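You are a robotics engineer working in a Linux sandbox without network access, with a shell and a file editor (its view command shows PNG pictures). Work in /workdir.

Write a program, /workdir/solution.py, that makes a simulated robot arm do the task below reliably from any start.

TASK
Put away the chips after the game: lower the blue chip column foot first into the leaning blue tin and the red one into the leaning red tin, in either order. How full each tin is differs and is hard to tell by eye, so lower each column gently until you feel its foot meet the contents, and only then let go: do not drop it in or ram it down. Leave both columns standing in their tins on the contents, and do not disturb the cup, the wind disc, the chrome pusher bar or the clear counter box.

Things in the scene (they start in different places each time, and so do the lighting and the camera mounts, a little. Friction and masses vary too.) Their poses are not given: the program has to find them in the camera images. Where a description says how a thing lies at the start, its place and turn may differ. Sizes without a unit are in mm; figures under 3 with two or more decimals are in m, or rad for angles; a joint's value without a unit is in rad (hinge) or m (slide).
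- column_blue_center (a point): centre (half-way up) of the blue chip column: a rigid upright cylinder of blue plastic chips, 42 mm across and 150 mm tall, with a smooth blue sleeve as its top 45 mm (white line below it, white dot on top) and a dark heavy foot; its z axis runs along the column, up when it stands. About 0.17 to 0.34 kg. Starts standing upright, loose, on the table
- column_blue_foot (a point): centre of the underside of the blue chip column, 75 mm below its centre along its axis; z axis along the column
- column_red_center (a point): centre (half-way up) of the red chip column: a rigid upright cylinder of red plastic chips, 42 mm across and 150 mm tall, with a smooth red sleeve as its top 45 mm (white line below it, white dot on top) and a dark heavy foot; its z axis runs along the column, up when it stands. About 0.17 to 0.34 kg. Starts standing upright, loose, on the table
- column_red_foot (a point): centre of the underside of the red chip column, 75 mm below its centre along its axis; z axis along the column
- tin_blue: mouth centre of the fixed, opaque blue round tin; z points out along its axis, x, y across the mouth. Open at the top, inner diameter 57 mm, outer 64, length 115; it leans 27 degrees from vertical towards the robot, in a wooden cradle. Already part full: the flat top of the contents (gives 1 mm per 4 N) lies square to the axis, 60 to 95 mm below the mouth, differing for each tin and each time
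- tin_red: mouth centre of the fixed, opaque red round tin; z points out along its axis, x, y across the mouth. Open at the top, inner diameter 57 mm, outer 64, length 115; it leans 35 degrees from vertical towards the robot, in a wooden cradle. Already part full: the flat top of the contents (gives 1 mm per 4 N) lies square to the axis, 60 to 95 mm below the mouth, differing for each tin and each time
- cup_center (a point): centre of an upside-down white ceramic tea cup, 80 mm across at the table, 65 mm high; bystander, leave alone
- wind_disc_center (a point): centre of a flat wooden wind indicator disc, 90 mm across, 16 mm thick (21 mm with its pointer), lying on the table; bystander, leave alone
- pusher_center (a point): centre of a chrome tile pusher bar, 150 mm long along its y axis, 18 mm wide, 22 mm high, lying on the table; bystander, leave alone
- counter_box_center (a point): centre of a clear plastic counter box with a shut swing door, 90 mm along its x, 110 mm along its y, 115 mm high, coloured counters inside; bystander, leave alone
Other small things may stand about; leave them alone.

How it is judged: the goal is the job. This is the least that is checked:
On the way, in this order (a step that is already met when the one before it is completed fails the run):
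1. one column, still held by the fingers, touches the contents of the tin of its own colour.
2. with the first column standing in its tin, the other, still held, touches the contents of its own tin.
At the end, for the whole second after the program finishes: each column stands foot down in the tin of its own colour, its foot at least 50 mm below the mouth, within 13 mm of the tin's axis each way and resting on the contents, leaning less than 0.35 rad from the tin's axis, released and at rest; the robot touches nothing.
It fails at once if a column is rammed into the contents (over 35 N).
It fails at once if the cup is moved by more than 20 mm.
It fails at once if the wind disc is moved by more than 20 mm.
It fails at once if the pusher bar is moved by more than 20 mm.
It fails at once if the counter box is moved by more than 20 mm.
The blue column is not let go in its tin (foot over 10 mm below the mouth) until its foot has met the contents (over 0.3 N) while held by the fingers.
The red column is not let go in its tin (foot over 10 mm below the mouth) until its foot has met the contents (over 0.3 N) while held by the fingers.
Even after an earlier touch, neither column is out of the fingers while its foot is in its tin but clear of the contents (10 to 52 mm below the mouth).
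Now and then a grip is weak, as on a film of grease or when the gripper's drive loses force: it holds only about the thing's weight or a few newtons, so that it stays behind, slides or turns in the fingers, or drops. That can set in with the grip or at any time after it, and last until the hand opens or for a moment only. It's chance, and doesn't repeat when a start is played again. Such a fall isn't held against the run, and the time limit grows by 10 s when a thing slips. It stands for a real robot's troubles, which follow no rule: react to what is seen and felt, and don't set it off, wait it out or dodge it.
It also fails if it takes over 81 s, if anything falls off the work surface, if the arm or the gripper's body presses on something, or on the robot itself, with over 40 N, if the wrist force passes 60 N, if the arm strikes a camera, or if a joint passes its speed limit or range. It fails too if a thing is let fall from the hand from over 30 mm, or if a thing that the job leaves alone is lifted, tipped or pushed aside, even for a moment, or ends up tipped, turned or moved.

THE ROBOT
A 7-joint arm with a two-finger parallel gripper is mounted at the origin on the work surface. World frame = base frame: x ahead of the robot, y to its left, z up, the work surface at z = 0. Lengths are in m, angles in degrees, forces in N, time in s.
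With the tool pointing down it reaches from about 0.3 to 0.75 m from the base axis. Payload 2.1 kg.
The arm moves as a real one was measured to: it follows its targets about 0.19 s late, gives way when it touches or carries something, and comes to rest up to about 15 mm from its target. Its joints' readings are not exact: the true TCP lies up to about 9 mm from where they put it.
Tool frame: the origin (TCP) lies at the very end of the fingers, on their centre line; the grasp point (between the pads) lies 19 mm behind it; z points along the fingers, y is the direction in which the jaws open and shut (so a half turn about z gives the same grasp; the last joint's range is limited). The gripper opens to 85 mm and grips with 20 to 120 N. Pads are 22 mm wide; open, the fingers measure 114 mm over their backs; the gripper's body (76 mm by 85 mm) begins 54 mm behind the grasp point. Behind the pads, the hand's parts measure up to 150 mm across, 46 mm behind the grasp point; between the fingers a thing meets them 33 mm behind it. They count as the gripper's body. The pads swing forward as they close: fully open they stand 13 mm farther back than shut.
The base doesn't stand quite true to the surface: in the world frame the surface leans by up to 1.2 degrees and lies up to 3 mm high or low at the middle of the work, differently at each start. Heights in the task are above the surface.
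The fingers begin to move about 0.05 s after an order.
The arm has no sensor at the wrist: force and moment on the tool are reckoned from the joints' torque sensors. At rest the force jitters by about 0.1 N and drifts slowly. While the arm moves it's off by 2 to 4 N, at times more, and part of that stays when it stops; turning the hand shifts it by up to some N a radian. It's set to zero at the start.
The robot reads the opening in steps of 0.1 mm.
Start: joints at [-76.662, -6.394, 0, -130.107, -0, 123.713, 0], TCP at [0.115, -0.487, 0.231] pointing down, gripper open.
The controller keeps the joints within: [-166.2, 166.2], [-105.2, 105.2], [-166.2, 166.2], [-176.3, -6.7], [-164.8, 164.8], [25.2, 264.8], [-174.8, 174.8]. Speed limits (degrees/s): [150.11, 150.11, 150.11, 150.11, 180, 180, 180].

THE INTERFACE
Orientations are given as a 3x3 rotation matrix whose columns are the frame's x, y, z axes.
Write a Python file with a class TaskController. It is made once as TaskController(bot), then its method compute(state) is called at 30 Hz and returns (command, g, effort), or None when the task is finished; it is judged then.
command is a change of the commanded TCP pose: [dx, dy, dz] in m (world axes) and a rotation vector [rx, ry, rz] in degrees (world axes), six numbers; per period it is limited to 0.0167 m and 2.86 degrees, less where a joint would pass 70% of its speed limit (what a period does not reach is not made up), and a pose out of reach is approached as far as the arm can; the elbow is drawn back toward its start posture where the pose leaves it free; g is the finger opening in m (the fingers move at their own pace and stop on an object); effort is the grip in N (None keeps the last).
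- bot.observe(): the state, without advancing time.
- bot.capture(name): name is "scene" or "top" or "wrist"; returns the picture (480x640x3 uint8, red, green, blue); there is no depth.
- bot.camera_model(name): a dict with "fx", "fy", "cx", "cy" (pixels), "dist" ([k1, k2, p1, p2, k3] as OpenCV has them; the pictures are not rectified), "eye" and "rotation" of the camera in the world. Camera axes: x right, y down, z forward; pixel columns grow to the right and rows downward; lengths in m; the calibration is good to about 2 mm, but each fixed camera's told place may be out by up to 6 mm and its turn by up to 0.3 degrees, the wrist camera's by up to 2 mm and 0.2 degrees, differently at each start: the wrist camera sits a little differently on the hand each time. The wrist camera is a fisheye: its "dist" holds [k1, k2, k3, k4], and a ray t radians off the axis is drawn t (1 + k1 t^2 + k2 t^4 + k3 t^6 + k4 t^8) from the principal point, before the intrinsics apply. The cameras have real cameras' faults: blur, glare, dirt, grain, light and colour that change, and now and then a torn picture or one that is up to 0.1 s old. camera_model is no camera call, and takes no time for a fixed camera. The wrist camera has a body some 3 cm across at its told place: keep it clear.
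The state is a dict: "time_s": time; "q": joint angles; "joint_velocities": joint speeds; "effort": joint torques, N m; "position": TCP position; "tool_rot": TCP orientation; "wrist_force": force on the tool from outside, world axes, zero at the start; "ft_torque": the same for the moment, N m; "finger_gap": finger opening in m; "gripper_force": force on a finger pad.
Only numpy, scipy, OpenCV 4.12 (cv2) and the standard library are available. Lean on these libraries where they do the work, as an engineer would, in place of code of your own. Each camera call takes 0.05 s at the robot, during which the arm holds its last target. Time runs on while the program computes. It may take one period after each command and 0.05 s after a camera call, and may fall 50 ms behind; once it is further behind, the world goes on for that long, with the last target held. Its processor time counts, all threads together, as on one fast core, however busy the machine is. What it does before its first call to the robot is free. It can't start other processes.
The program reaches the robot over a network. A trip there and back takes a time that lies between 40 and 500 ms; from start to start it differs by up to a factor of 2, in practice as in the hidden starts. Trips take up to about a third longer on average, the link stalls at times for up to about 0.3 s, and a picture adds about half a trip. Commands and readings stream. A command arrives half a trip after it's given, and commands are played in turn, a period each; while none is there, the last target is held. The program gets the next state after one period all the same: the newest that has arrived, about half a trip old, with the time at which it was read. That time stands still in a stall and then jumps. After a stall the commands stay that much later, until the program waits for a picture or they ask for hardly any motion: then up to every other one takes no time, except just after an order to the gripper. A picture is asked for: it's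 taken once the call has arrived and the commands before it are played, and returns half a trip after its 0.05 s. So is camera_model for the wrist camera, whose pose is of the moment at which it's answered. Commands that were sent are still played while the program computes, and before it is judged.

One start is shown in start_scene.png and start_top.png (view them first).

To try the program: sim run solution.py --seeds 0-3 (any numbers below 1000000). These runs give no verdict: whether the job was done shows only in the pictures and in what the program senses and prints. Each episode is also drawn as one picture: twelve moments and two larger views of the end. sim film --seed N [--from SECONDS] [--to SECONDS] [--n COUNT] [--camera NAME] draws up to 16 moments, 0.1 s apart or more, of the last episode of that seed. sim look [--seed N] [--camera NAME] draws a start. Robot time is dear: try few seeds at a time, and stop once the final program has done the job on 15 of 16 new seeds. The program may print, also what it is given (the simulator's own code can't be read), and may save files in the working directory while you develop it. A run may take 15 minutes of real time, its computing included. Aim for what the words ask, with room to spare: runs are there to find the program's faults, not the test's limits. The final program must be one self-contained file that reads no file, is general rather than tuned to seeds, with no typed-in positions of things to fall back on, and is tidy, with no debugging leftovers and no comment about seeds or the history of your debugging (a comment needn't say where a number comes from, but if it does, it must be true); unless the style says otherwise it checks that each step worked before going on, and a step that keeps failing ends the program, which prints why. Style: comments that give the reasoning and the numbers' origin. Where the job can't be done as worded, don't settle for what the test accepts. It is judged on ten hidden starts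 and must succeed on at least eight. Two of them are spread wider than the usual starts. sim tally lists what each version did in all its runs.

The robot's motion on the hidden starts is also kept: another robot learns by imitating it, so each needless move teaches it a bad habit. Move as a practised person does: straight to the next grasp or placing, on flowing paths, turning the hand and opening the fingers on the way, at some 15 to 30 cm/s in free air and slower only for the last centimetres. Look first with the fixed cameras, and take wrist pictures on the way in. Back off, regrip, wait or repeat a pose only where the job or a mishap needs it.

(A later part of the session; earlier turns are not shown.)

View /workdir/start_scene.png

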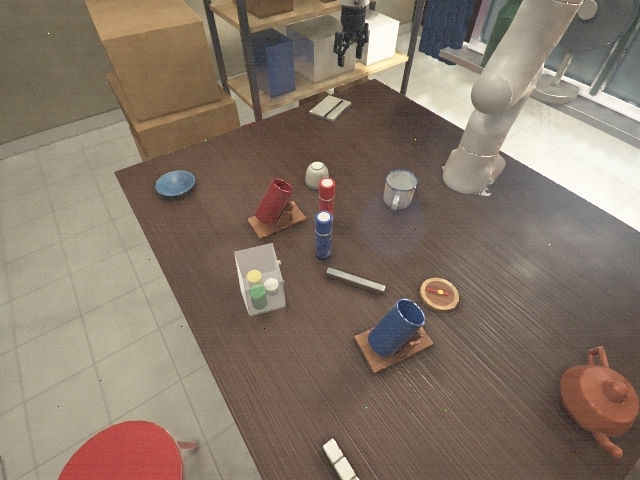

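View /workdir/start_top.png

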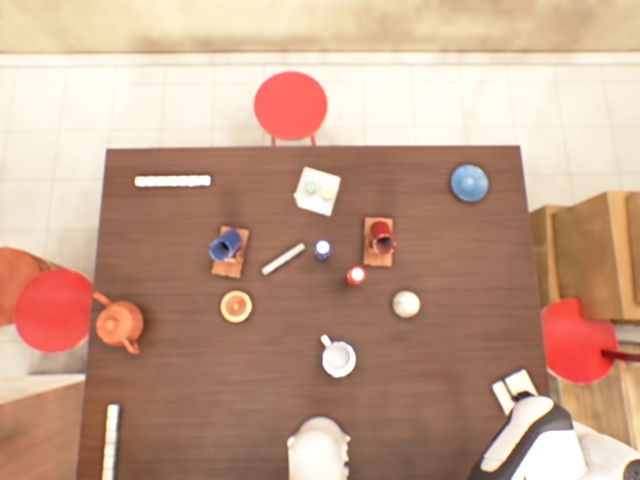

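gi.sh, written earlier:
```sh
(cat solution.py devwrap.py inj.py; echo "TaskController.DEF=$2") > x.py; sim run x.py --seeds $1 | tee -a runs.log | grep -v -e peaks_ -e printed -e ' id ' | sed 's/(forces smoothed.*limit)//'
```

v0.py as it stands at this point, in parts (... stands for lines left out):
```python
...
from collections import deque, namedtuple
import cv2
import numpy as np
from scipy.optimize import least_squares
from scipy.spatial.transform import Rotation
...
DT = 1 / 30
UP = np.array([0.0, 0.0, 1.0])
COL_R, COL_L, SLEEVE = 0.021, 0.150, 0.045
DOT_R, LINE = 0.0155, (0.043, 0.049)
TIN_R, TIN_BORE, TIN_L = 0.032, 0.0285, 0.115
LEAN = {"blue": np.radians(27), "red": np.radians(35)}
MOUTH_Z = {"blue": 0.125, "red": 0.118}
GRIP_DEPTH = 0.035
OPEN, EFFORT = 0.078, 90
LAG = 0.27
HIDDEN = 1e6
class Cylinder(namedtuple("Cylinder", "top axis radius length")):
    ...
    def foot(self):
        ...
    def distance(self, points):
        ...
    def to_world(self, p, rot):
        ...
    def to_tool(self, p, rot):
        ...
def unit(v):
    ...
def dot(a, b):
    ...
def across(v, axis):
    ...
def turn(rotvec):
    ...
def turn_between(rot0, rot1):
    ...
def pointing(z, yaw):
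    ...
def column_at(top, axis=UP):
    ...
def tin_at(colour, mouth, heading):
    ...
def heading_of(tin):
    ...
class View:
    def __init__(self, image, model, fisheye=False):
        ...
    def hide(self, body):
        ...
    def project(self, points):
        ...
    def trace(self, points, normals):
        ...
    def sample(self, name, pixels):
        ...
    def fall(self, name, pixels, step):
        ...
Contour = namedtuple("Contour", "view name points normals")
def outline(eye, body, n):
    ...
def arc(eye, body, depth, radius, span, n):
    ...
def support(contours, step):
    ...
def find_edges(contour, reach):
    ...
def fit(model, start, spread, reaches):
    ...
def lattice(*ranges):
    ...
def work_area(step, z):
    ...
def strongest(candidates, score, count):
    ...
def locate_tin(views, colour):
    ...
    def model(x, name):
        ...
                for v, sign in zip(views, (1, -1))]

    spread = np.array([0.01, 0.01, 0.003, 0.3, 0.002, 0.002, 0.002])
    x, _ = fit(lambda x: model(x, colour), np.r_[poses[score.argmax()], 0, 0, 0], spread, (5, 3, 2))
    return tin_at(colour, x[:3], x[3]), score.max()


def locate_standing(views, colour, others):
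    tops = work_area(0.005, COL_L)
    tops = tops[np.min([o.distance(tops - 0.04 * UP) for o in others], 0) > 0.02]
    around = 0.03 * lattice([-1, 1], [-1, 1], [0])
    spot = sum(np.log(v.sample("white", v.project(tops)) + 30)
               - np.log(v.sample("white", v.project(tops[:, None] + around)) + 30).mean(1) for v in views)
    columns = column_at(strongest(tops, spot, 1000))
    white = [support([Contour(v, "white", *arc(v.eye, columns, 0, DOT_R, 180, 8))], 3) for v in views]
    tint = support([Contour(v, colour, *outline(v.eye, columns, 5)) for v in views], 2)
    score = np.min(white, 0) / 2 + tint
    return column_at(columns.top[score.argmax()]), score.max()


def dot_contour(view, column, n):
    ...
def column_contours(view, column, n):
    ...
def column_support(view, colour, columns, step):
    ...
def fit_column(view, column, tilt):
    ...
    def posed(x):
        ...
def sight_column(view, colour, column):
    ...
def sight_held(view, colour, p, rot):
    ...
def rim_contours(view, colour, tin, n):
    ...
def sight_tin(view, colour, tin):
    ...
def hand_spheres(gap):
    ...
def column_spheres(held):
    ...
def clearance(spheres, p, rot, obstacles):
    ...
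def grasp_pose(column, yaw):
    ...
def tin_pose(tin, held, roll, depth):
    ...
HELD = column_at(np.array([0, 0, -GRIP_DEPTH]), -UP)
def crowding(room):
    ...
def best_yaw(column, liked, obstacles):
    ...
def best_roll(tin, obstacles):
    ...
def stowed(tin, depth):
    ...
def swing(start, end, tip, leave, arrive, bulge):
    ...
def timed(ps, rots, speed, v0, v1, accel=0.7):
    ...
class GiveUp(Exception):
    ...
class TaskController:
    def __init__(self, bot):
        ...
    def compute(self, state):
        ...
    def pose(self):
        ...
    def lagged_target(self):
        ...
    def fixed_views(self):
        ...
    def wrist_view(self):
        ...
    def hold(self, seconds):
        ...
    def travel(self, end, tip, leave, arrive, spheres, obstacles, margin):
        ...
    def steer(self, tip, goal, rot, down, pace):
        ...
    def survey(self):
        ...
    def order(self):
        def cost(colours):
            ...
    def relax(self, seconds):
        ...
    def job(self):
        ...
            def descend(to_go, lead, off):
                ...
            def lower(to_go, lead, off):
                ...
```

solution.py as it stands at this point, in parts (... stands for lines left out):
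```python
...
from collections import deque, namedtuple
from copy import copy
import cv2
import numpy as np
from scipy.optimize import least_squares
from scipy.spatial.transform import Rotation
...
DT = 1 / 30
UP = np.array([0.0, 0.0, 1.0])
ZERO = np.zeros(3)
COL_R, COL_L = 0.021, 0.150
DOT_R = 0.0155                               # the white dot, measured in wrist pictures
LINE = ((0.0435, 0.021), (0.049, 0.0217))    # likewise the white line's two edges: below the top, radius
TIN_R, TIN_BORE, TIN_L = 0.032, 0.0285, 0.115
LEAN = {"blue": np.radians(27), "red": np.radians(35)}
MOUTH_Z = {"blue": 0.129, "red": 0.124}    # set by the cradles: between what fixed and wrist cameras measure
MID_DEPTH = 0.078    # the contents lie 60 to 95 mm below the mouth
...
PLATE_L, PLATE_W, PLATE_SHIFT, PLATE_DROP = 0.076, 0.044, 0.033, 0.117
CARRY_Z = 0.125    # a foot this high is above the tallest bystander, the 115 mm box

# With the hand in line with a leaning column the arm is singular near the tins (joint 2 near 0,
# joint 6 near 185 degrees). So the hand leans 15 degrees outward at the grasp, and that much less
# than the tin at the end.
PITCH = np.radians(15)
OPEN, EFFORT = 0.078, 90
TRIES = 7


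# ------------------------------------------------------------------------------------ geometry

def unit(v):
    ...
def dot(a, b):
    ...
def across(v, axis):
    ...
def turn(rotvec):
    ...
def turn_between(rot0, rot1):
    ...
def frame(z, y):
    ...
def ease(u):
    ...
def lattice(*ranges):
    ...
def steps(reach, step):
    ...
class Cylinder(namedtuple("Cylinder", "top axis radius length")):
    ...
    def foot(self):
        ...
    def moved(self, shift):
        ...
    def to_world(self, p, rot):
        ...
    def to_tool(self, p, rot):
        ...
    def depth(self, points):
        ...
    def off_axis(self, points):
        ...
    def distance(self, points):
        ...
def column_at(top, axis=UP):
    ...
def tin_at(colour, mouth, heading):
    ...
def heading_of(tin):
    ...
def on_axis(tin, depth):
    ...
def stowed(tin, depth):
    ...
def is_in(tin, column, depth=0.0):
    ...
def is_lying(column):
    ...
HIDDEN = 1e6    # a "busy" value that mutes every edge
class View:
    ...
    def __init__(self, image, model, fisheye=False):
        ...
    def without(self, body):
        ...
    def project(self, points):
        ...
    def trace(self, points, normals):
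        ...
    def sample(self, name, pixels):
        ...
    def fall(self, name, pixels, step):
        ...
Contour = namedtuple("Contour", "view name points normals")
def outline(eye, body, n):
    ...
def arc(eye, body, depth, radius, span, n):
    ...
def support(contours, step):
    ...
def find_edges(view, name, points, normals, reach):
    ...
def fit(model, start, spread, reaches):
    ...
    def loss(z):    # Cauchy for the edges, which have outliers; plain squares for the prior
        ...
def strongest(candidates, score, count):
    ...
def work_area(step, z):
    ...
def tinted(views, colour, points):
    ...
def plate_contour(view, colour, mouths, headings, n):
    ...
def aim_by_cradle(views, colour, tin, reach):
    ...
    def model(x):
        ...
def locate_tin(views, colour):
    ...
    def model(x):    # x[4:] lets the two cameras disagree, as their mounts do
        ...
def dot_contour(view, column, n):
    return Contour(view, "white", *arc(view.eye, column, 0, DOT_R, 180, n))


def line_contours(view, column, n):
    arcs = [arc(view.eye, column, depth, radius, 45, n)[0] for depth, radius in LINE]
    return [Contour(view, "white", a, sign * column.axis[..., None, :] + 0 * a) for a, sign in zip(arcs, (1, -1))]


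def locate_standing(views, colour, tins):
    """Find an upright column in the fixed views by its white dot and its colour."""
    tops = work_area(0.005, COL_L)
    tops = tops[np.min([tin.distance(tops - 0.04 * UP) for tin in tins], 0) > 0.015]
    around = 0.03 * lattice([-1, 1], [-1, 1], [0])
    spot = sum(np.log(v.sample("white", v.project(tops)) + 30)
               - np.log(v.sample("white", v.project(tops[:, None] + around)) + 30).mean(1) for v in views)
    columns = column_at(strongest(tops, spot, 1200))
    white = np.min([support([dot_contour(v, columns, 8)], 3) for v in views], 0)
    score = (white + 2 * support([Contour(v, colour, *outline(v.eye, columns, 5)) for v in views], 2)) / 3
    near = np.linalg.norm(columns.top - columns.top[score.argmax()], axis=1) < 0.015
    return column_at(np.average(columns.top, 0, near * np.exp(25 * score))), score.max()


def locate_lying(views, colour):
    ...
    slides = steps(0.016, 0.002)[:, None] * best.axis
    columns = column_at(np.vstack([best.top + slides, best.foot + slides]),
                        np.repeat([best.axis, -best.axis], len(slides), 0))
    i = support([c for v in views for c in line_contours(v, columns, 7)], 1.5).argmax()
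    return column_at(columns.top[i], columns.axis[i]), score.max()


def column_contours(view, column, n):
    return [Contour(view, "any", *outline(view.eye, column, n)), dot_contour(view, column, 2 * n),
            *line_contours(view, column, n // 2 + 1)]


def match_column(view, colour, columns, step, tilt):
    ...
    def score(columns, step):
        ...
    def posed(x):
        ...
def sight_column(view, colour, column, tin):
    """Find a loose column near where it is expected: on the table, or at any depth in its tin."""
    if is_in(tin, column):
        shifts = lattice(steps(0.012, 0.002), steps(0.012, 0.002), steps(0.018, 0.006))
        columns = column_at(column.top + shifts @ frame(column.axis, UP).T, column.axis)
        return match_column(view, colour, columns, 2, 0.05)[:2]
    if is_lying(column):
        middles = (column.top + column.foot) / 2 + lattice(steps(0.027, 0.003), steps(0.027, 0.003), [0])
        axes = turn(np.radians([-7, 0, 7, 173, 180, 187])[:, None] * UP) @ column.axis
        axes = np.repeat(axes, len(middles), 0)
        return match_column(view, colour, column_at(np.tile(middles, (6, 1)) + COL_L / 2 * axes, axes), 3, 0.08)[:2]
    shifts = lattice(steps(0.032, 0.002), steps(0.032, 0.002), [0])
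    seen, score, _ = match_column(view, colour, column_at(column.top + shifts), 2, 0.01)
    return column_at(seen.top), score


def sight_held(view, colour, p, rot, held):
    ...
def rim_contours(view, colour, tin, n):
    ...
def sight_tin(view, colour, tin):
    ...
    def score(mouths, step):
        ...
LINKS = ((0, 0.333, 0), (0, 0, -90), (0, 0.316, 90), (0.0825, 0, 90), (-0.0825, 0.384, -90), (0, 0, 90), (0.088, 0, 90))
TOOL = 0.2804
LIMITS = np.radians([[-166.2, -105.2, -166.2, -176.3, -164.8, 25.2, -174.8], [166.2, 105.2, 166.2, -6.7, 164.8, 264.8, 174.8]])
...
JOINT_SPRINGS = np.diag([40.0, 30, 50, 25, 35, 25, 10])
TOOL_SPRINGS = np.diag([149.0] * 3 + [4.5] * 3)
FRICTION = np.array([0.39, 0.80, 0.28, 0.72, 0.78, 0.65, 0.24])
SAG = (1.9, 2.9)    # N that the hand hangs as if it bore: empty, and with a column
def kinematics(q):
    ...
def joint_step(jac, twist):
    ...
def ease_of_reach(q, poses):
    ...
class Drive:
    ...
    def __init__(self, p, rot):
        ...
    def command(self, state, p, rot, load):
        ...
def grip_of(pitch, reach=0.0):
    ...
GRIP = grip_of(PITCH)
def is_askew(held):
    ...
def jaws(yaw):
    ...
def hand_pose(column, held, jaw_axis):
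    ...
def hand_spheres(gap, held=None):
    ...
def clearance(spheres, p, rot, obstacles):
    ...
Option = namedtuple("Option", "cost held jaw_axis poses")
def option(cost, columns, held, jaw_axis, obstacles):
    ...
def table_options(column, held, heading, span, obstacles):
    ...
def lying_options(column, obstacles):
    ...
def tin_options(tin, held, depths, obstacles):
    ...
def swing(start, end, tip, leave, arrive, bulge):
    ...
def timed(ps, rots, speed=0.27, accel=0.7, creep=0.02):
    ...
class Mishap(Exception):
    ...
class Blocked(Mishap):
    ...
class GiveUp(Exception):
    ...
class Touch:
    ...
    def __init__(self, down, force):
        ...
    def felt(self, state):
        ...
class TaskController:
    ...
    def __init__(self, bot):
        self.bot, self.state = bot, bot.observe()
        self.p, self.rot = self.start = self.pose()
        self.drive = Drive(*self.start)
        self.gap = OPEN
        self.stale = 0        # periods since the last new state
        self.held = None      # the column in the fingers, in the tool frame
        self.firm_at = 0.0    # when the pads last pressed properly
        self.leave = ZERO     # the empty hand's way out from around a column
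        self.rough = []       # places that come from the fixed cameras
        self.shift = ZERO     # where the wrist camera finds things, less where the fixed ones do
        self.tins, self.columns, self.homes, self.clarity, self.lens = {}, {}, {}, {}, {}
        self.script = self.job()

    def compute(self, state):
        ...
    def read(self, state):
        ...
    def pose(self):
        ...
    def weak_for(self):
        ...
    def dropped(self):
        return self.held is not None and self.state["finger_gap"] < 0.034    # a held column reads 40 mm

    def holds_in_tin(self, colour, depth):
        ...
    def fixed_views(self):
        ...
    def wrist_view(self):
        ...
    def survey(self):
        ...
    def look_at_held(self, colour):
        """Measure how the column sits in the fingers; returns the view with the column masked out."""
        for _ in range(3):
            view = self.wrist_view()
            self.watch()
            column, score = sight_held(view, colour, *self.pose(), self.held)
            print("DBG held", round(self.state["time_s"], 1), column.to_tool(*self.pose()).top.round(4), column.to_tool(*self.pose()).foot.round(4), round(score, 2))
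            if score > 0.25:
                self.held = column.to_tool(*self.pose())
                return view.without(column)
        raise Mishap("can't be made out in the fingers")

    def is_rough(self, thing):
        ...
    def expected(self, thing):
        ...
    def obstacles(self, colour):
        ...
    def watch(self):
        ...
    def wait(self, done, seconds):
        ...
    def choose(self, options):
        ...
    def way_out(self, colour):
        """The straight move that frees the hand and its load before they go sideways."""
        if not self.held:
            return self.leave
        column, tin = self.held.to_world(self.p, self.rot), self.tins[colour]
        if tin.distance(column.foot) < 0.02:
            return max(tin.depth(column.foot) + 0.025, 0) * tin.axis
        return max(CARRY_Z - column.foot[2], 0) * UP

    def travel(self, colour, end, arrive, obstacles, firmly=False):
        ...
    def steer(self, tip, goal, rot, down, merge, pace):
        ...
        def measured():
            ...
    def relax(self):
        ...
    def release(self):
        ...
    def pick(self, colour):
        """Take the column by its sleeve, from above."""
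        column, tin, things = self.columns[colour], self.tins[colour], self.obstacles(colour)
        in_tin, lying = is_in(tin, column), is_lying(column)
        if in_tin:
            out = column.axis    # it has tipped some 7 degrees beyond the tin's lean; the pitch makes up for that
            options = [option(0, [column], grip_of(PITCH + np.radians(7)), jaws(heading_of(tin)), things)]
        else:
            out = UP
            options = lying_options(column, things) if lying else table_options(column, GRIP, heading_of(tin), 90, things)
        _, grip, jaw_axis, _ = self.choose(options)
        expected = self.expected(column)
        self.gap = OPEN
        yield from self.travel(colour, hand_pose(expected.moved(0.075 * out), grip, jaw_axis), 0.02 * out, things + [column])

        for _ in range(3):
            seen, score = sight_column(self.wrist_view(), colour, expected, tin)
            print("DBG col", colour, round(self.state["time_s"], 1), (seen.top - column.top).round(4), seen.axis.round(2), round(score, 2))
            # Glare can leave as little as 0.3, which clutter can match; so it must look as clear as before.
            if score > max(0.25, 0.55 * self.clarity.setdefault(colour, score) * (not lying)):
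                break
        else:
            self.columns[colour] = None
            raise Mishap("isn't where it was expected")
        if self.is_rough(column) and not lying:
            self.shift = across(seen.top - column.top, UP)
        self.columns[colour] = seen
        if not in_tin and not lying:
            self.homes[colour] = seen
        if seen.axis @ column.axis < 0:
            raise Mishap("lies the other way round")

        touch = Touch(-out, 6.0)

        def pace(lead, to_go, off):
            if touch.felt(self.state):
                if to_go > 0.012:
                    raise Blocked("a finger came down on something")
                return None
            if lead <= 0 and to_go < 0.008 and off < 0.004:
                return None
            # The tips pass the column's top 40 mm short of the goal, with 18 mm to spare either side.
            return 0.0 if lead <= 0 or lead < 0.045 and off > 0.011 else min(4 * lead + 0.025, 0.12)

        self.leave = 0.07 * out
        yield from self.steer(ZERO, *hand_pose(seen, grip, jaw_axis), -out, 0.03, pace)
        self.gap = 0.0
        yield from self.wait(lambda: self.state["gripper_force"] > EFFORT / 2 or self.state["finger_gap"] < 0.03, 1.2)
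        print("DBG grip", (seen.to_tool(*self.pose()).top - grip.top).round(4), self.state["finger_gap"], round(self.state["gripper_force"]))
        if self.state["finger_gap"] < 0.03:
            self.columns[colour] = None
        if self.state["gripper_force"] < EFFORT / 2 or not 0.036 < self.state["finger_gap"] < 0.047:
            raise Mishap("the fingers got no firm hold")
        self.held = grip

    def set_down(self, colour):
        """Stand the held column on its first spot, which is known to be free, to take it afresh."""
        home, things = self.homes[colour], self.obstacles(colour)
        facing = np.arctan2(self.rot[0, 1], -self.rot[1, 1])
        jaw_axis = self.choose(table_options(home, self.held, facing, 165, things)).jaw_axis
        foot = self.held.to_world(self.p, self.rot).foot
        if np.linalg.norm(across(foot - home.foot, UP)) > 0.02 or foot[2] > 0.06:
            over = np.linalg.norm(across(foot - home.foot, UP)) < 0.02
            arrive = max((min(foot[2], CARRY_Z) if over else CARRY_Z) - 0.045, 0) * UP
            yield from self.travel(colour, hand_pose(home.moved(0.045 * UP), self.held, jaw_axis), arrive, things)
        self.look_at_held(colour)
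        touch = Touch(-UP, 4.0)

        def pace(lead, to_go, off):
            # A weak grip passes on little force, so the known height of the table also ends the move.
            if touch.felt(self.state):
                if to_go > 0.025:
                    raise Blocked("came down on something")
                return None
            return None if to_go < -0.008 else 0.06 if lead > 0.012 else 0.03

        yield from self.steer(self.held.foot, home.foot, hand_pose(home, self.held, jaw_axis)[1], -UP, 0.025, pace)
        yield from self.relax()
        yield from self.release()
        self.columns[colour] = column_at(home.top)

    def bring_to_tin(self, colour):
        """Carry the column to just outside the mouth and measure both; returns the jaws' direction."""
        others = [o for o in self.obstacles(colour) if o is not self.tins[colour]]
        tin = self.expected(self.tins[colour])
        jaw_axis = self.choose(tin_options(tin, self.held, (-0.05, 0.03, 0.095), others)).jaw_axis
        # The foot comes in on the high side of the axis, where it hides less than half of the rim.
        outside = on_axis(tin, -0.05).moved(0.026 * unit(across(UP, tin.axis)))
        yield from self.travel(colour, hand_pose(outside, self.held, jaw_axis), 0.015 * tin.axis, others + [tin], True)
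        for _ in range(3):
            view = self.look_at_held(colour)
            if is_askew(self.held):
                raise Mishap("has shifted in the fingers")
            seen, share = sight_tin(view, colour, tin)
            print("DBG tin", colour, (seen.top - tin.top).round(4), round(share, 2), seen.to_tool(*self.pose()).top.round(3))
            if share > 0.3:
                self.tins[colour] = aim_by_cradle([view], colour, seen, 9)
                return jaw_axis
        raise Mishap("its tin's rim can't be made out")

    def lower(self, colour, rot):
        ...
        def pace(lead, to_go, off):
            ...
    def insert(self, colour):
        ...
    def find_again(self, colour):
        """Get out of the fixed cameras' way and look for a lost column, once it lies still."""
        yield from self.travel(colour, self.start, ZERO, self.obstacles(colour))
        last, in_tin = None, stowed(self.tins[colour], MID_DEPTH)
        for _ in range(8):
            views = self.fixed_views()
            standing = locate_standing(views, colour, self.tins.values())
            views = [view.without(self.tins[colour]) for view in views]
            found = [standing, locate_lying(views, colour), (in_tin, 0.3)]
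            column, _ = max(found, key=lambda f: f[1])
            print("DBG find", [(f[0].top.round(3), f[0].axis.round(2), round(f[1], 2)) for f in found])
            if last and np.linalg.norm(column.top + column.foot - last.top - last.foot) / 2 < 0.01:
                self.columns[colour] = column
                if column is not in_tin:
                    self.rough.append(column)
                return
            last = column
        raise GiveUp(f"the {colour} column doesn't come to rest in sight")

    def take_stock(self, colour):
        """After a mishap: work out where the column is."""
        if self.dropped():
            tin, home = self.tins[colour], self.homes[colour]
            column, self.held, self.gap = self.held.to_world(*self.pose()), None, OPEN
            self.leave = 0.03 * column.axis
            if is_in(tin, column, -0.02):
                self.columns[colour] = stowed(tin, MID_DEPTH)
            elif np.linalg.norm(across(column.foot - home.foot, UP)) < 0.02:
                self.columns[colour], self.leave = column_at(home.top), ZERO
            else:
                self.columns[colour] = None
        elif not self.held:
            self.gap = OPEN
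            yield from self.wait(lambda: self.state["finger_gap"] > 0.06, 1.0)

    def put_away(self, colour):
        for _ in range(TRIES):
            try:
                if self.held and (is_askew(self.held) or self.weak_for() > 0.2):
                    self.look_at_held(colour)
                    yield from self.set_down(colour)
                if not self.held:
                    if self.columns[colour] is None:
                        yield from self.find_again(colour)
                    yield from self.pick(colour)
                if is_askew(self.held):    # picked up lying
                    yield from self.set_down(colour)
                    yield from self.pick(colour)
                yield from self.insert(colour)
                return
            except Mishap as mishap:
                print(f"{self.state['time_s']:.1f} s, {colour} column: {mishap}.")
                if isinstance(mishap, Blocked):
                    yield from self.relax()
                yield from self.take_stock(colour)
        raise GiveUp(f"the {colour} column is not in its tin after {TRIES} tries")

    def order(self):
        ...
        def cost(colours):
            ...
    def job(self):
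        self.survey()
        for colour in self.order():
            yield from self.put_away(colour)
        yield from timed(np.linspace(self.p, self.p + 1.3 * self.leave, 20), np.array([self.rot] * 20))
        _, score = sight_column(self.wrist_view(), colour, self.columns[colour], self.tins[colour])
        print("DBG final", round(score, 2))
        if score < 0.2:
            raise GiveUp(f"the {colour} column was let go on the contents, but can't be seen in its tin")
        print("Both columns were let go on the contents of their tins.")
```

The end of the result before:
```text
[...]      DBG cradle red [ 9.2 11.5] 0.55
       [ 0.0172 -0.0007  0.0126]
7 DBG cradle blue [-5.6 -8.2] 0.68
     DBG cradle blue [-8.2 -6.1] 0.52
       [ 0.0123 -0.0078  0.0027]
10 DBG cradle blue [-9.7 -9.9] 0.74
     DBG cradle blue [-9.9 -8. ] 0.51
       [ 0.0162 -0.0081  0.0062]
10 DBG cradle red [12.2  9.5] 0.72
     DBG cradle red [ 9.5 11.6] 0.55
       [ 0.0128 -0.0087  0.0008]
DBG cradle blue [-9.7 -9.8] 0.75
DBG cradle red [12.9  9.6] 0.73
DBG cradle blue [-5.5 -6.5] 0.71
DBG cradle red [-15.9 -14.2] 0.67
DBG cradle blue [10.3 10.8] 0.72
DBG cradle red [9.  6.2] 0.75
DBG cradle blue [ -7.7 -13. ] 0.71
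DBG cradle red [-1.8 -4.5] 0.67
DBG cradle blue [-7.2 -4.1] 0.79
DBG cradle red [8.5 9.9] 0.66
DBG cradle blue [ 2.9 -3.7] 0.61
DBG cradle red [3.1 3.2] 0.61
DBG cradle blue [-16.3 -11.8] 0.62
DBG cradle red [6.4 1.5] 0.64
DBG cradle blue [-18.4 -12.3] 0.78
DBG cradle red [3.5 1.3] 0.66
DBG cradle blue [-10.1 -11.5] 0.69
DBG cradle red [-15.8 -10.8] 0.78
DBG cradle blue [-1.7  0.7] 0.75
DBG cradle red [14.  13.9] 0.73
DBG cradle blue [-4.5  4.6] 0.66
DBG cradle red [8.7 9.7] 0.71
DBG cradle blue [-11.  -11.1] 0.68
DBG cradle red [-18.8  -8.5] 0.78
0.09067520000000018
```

```bash
cd /workdir; cat > ed.py <<'E'
exec(open('edl.py').read())
rep('''    return Contour(view, "white", *arc(view.eye, column, 0, DOT_R, 180, n))
''','''    points, radial = arc(view.eye, column, 0, DOT_R, 180, n)
    facing = dot(unit(view.eye - column.top), column.axis)[..., None] > 0.2
    return Contour(view, "white", points, radial * facing)    # no normals, no edges
''')
rep('''def column_contours(view''','''def locate_stowed(views, tin):
    """Find a column in its tin by its white dot. It may have tipped any way, and its foot is near the axis."""
    def on_contents(tops):
        sunk = tin.depth(tops)[..., None] + np.sqrt(COL_L ** 2 - tin.off_axis(tops)[..., None] ** 2)
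        return column_at(tops, unit(tops - tin.top + sunk * tin.axis))

    shifts = lattice(steps(0.024, 0.002), steps(0.024, 0.002), steps(0.024, 0.008))
    tops = on_axis(tin, MID_DEPTH).top + shifts @ frame(tin.axis, UP).T
    best = support([dot_contour(v, on_contents(tops), 12) for v in views], 2).argmax()
    top, _ = fit(lambda x: [dot_contour(v, on_contents(x), 32) for v in views], tops[best], np.full(3, 0.004), (3, 2))
    return on_contents(top), support([dot_contour(v, on_contents(top), 24) for v in views], 1.5)


def column_contours(view''')
between("    if is_in(tin, column):\n        shifts","    shifts = lattice(steps(0.032",'''    if is_in(tin, column):
        return locate_stowed([view], tin)
    if is_lying(column):
        middles = (column.top + column.foot) / 2 + lattice(steps(0.03, 0.003), steps(0.03, 0.003), [0])
        axes = np.repeat(turn(np.radians([-6, 0, 6])[:, None] * UP) @ column.axis, len(middles), 0)
        same, flipped = (match_column(view, colour, column_at(np.tile(middles, (3, 1)) + COL_L / 2 * a, a), 3, 0.08)
                         for a in (axes, -axes))
        return (flipped if sum(flipped[1:]) > sum(same[1:]) + 0.1 else same)[:2]
''')
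between("        last, in_tin = None","    def take_stock",'''        tin, last = self.tins[colour], None
        others = [*self.tins.values(), *(c for c in self.columns.values() if c)]
        for _ in range(10):
            views = self.fixed_views()
            found = [locate_stowed(views, tin), locate_standing(views, colour, others),
                     locate_lying([view.without(tin) for view in views], colour)]
            column, score = max(found, key=lambda f: f[1])
            print("DBG find", [(f[0].top.round(3), f[0].axis.round(2), round(float(f[1]), 2)) for f in found])
            if score > 0.44 and last and np.linalg.norm(column.top + column.foot - last.top - last.foot) < 0.02:
                self.columns[colour] = column
                if not is_in(tin, column):
                    self.rough.append(column)
                return
            last = column
        raise GiveUp(f"the {colour} column is nowhere to be seen at rest")

''')
rep("def locate_standing(views, colour, tins):","def locate_standing(views, colour, others):")
rep("[tin.distance(tops - 0.04 * UP) for tin in tins]","[other.distance(tops - 0.04 * UP) for other in others]")
rep("            if score > 0.25:\n                self.held","            if score > 0.4:\n                self.held")
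rep('''        raise Mishap("can't be made out in the fingers")''','''        if self.weak_for() > 0:
            self.gap = OPEN
        raise Mishap("can't be made out in the fingers")''')
rep('''        return self.held is not None and self.state["finger_gap"] < 0.034    # a held column reads 40 mm''','''        return self.held is not None and self.state["finger_gap"] < 0.034    # a held column reads 40 mm''')
rep('''        if self.weak_for() > 0:
            self.gap = OPEN
        raise Mishap("can't be made out in the fingers")''','''        yield from self.wait(self.dropped, 0.3)    # fingers that have just lost it take a moment to shut
        raise Mishap("can't be made out in the fingers")''')
s=s.replace("view = self.look_at_held(colour)","view = yield from self.look_at_held(colour)").replace("    self.look_at_held(colour)","    yield from self.look_at_held(colour)")
rep('''arrive, things)
        yield from self.look_at_held(colour)
''','''arrive, things)
            yield from self.look_at_held(colour)
''')
between("                if self.held and (is_askew","                if not self.held:",'''                if self.held and self.weak_for() > 0:
                    yield from self.look_at_held(colour)
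                if self.held and (is_askew(self.held) or self.weak_for() > 0):
                    yield from self.set_down(colour)
''')
rep("                if is_askew(self.held):    # picked up lying","                if is_lying(self.columns[colour]) and is_askew(self.held):")
rep('''        self.gap = OPEN
        yield from self.travel(colour, hand_pose(expected''','''        self.gap = NARROW if lying else OPEN
        yield from self.travel(colour, hand_pose(expected''')
rep("OPEN, EFFORT = 0.078, 90","OPEN = 0.078      # 18 mm to spare on either side of a column\nNARROW = 0.058    # for a fallen column, which may lie close to something\nEFFORT = 90")
rep('''            # The tips pass the column's top 40 mm short of the goal, with 18 mm to spare either side.
            return 0.0 if lead <= 0 or lead < 0.045 and off > 0.011 else min(4 * lead + 0.025, 0.12)''','''            # The tips come level with the column 40 mm short of the goal, and must be in line by then.
            astray = lead < 0.045 and off > 0.6 * (self.gap / 2 - COL_R)
            return 0.0 if lead <= 0 or astray else min(4 * lead + 0.025, 0.06 if lying else 0.12)''')
rep('''        elif not self.held:
            self.gap = OPEN
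            yield from self.wait(lambda: self.state["finger_gap"] > 0.06, 1.0)''','''        elif not self.held and self.gap < NARROW:
            self.gap = NARROW
            yield from self.wait(lambda: self.state["finger_gap"] > 0.046, 1.0)''')
rep("0.55 * self.clarity.setdefault(colour, score) * (not lying)","0.55 * self.clarity.setdefault(colour, score) * (not lying)")
rep("        if score < 0.2:\n            raise GiveUp(f\"the {colour} column was","        if score < 0.3:\n            raise GiveUp(f\"the {colour} column was")
save()
E
python3 ed.py;  sh gi.sh 3 "('tin',.046,7,0)";  sh gi.sh 9-11 "('carry',.046,7,0)"; sh gi.sh 12 "('near',.0424,7,1)"
```

```text
seed 3: ran (25.96 s, 0.35 s of it while the program computed)
  peaks : {'wrist_N': 11.92, 'joint_speed': 0.27}
    DBG cradle blue [1.2 2.4] 0.63
    DBG cradle red [-5.9 -9.6] 0.77
    DBG survey [1.   0.91 0.95 0.59]
    DBG choose 1 2.26 0.0
    DBG col blue 4.0 [ 0.0064 -0.006  -0.0056] [0. 0. 1.] 0.84
    DBG grip [-0.0007 -0.0018 -0.0006] 0.040446 90
    DBG choose 1 2.48 0.0
    DBG held 7.9 [-0.0074  0.0012 -0.0383] [ 0.036  -0.0021  0.1052] 0.89
    DBG tin blue [-0.0004 -0.0014 -0.0013] 0.71 [ 0.027 -0.003  0.171]
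    DBG cradle blue [2.4 4.3] 0.51
    INJECT ('tin', 0.046, 7, 0) 9.8917
    10.3 s, blue column: slipped out of the fingers.
    DBG choose 1 2.63 0.0
    DBG col blue 11.6 [ 0.0114  0.0037 -0.0085] [-0.5  -0.02  0.87] 1.0
    DBG grip [-0.0011 -0.002  -0.0003] 0.040446 90
    DBG touch 13.9 0.0934 0.115 0.0021
    DBG choose 1 3.22 0.0
    DBG col red 16.0 [ 0.0056 -0.0114 -0.0077] [0. 0. 1.] 0.65
    DBG grip [-0.0002  0.0014 -0.0023] 0.040698 74
    DBG choose 1 1.95 0.0
    DBG held 19.7 [-0.0036  0.0012 -0.0371] [0.039  0.0006 0.1067] 0.8
    DBG tin red [0.0088 0.0104 0.0074] 0.39 [ 0.041 -0.011  0.159]
    DBG cradle red [-9.6 -7.6] 0.54
    DBG touch 23.4 0.0808 0.0913 0.0006
    DBG final 1.0
    Both columns were let go on the contents of their tins.
seed 3 drawn, picture: /workdir/pics/film_58_3.png
1 run
seed 9: ran (23.18 s, 0.67 s of it while the program computed)
  peaks : {'wrist_N': 9.16, 'joint_speed': 0.71}
    DBG cradle blue [15.   6.8] 0.51
    DBG cradle red [15.3 12.1] 0.54
    DBG survey [0.89 0.69 0.66 0.49]
    DBG choose 1 2.63 0.79
    DBG col blue 3.3 [ 0.0045 -0.0146 -0.0023] [0. 0. 1.] 0.7
    DBG grip [-0.0005 -0.0001  0.    ] 0.04032 91
    DBG choose 1 2.27 0.0
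    INJECT ('carry', 0.046, 7, 0) 6.0417
    6.4 s, blue column: the grip has gone weak.
    6.5 s, blue column: slipped out of the fingers.
    DBG find [(array([ 0.478, -0.106,  0.201]), array([-0.57, -0.06,  0.82]), 0.32), (array([0.71 , 0.006, 0.15 ]), array([0., 0., 1.]), 0.41), (array([ 0.286, -0.18 ,  0.021]), array([-0.94, -0.34, -0.  ]), 0.83)]
    DBG find [(array([ 0.481, -0.111,  0.199]), array([-0.56, -0.1 ,  0.82]), 0.32), (array([0.709, 0.005, 0.15 ]), array([0., 0., 1.]), 0.38), (array([ 0.284, -0.176,  0.021]), array([-0.94, -0.34, -0.  ]), 0.82)]
    DBG choose 4 0.99 0.3
    DBG col blue 13.0 [-0.0001 -0.0168 -0.0056] [-0.91 -0.4  -0.04] 0.65
    DBG grip [0.0003 0.0054 0.0026] 0.040446 71
    DBG choose 17 0.73 10.43
    DBG held 19.1 [-0.0225 -0.0029 -0.0285] [-0.1576  0.002   0.0365] 0.19
    DBG held 19.3 [-0.0225 -0.0029 -0.0284] [-0.1587  0.0015  0.0343] 0.21
    DBG held 19.4 [-0.0225 -0.003  -0.0289] [-0.1595  0.0009  0.032 ] 0.19
    19.8 s, blue column: can't be made out in the fingers.
    DBG choose 1 1.7 0.79
    DBG choose 13 -1.79 0.52
    Stopping: a column or tin is out of the arm's reach.
seed 10: ran (17.77 s, 0.54 s of it while the program computed)
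  peaks : {'wrist_N': 44.84, 'joint_speed': 0.67}
    DBG cradle blue [-9.7 -9.9] 0.74
    DBG cradle red [12.2  9.5] 0.72
    DBG survey [1.   0.99 0.73 0.74]
    DBG choose 1 3.13 0.0
    DBG col blue 3.4 [ 0.0091 -0.0138 -0.0016] [0. 0. 1.] 0.82
    DBG grip [-0.0002  0.0014 -0.0011] 0.040446 90
    DBG choose 1 2.81 0.0
    INJECT ('carry', 0.046, 7, 0) 6.4583
    7.0 s, blue column: the grip has gone weak.
    7.4 s, blue column: slipped out of the fingers.
    DBG find [(array([0.611, 0.168, 0.188]), array([-0.5 ,  0.07,  0.86]), 0.46), (array([0.615, 0.091, 0.15 ]), array([0., 0., 1.]), 0.57), (array([0.683, 0.098, 0.021]), array([1., 0., 0.]), 0.81)]
    DBG find [(array([0.611, 0.168, 0.187]), array([-0.5 ,  0.07,  0.86]), 0.45), (array([0.615, 0.09 , 0.15 ]), array([0., 0., 1.]), 0.57), (array([0.683, 0.098, 0.021]), array([1., 0., 0.]), 0.81)]
    DBG choose 4 0.92 167.26
    15.7 s, blue column: the hand ran into something.
    DBG choose 4 0.66 167.26
    16.1 s, blue column: the hand ran into something.
    DBG choose 4 0.01 140.92
    Stopping: a column or tin is out of the arm's reach.
seed 11: ran (12.86 s, 0.49 s of it while the program computed)
  peaks : {'wrist_N': 4.71, 'joint_speed': 0.39}
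    DBG cradle blue [ -7.4 -12.8] 0.54
    DBG cradle red [-15.3 -11. ] 0.6
    DBG survey [0.89 0.84 0.61 0.49]
    DBG choose 1 2.87 0.0
    DBG col red 3.7 [ 0.0113  0.002  -0.0054] [0. 0. 1.] 0.64
    DBG grip [-0.     -0.0015 -0.0012] 0.040446 91
    DBG choose 1 1.25 0.54
    INJECT ('carry', 0.046, 7, 0) 6.8667
    7.4 s, red column: the grip has gone weak.
    7.7 s, red column: slipped out of the fingers.
    DBG find [(array([ 0.533, -0.088,  0.193]), array([-0.37,  0.23,  0.9 ]), 0.29), (array([0.378, 0.536, 0.15 ]), array([0., 0., 1.]), 0.28), (array([ 0.284, -0.052,  0.021]), array([-0.98,  0.17,  0.  ]), 0.81)]
    DBG find [(array([ 0.534, -0.088,  0.193]), array([-0.37,  0.23,  0.9 ]), 0.28), (array([0.377, 0.537, 0.15 ]), array([0., 0., 1.]), 0.27), (array([ 0.28 , -0.059,  0.021]), array([-0.98,  0.17,  0.  ]), 0.87)]
    DBG choose 4 -2.05 0.3
    Stopping: a column or tin is out of the arm's reach.
seed 9 drawn, picture: /workdir/pics/film_61_9.png
seed 10 drawn, picture: /workdir/pics/film_61_10.png
seed 11 drawn, picture: /workdir/pics/film_61_11.png
3 run
seed 12: ran (14.35 s, 0.45 s of it while the program computed)
  peaks : {'wrist_N': 5.17, 'joint_speed': 0.34}
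    DBG cradle blue [-11.9  -9.6] 0.71
    DBG cradle red [-11.6 -11. ] 0.73
    DBG survey [1.   1.   0.84 0.57]
    DBG choose 1 2.88 0.0
    DBG col red 3.7 [ 0.0099 -0.0042 -0.0047] [0. 0. 1.] 0.88
    DBG grip [ 0.     -0.0001 -0.0013] 0.040698 73
    DBG choose 1 2.34 0.0
    INJECT ('near', 0.0424, 7, 1) 7.575
    8.0 s, red column: slipped out of the fingers.
    DBG find [(array([0.478, 0.354, 0.194]), array([-0.43,  0.11,  0.9 ]), 0.33), (array([ 0.441, -0.29 ,  0.15 ]), array([0., 0., 1.]), 0.29), (array([0.231, 0.426, 0.021]), array([-0.94,  0.34,  0.  ]), 0.71)]
    DBG find [(array([0.476, 0.354, 0.192]), array([-0.45,  0.11,  0.89]), 0.34), (array([ 0.441, -0.29 ,  0.15 ]), array([0., 0., 1.]), 0.3), (array([0.229, 0.424, 0.021]), array([-0.94,  0.34,  0.  ]), 0.71)]
    DBG choose 4 -0.78 0.8
    Stopping: a column or tin is out of the arm's reach.
seed 12 drawn, picture: /workdir/pics/film_62_12.png
1 run
```

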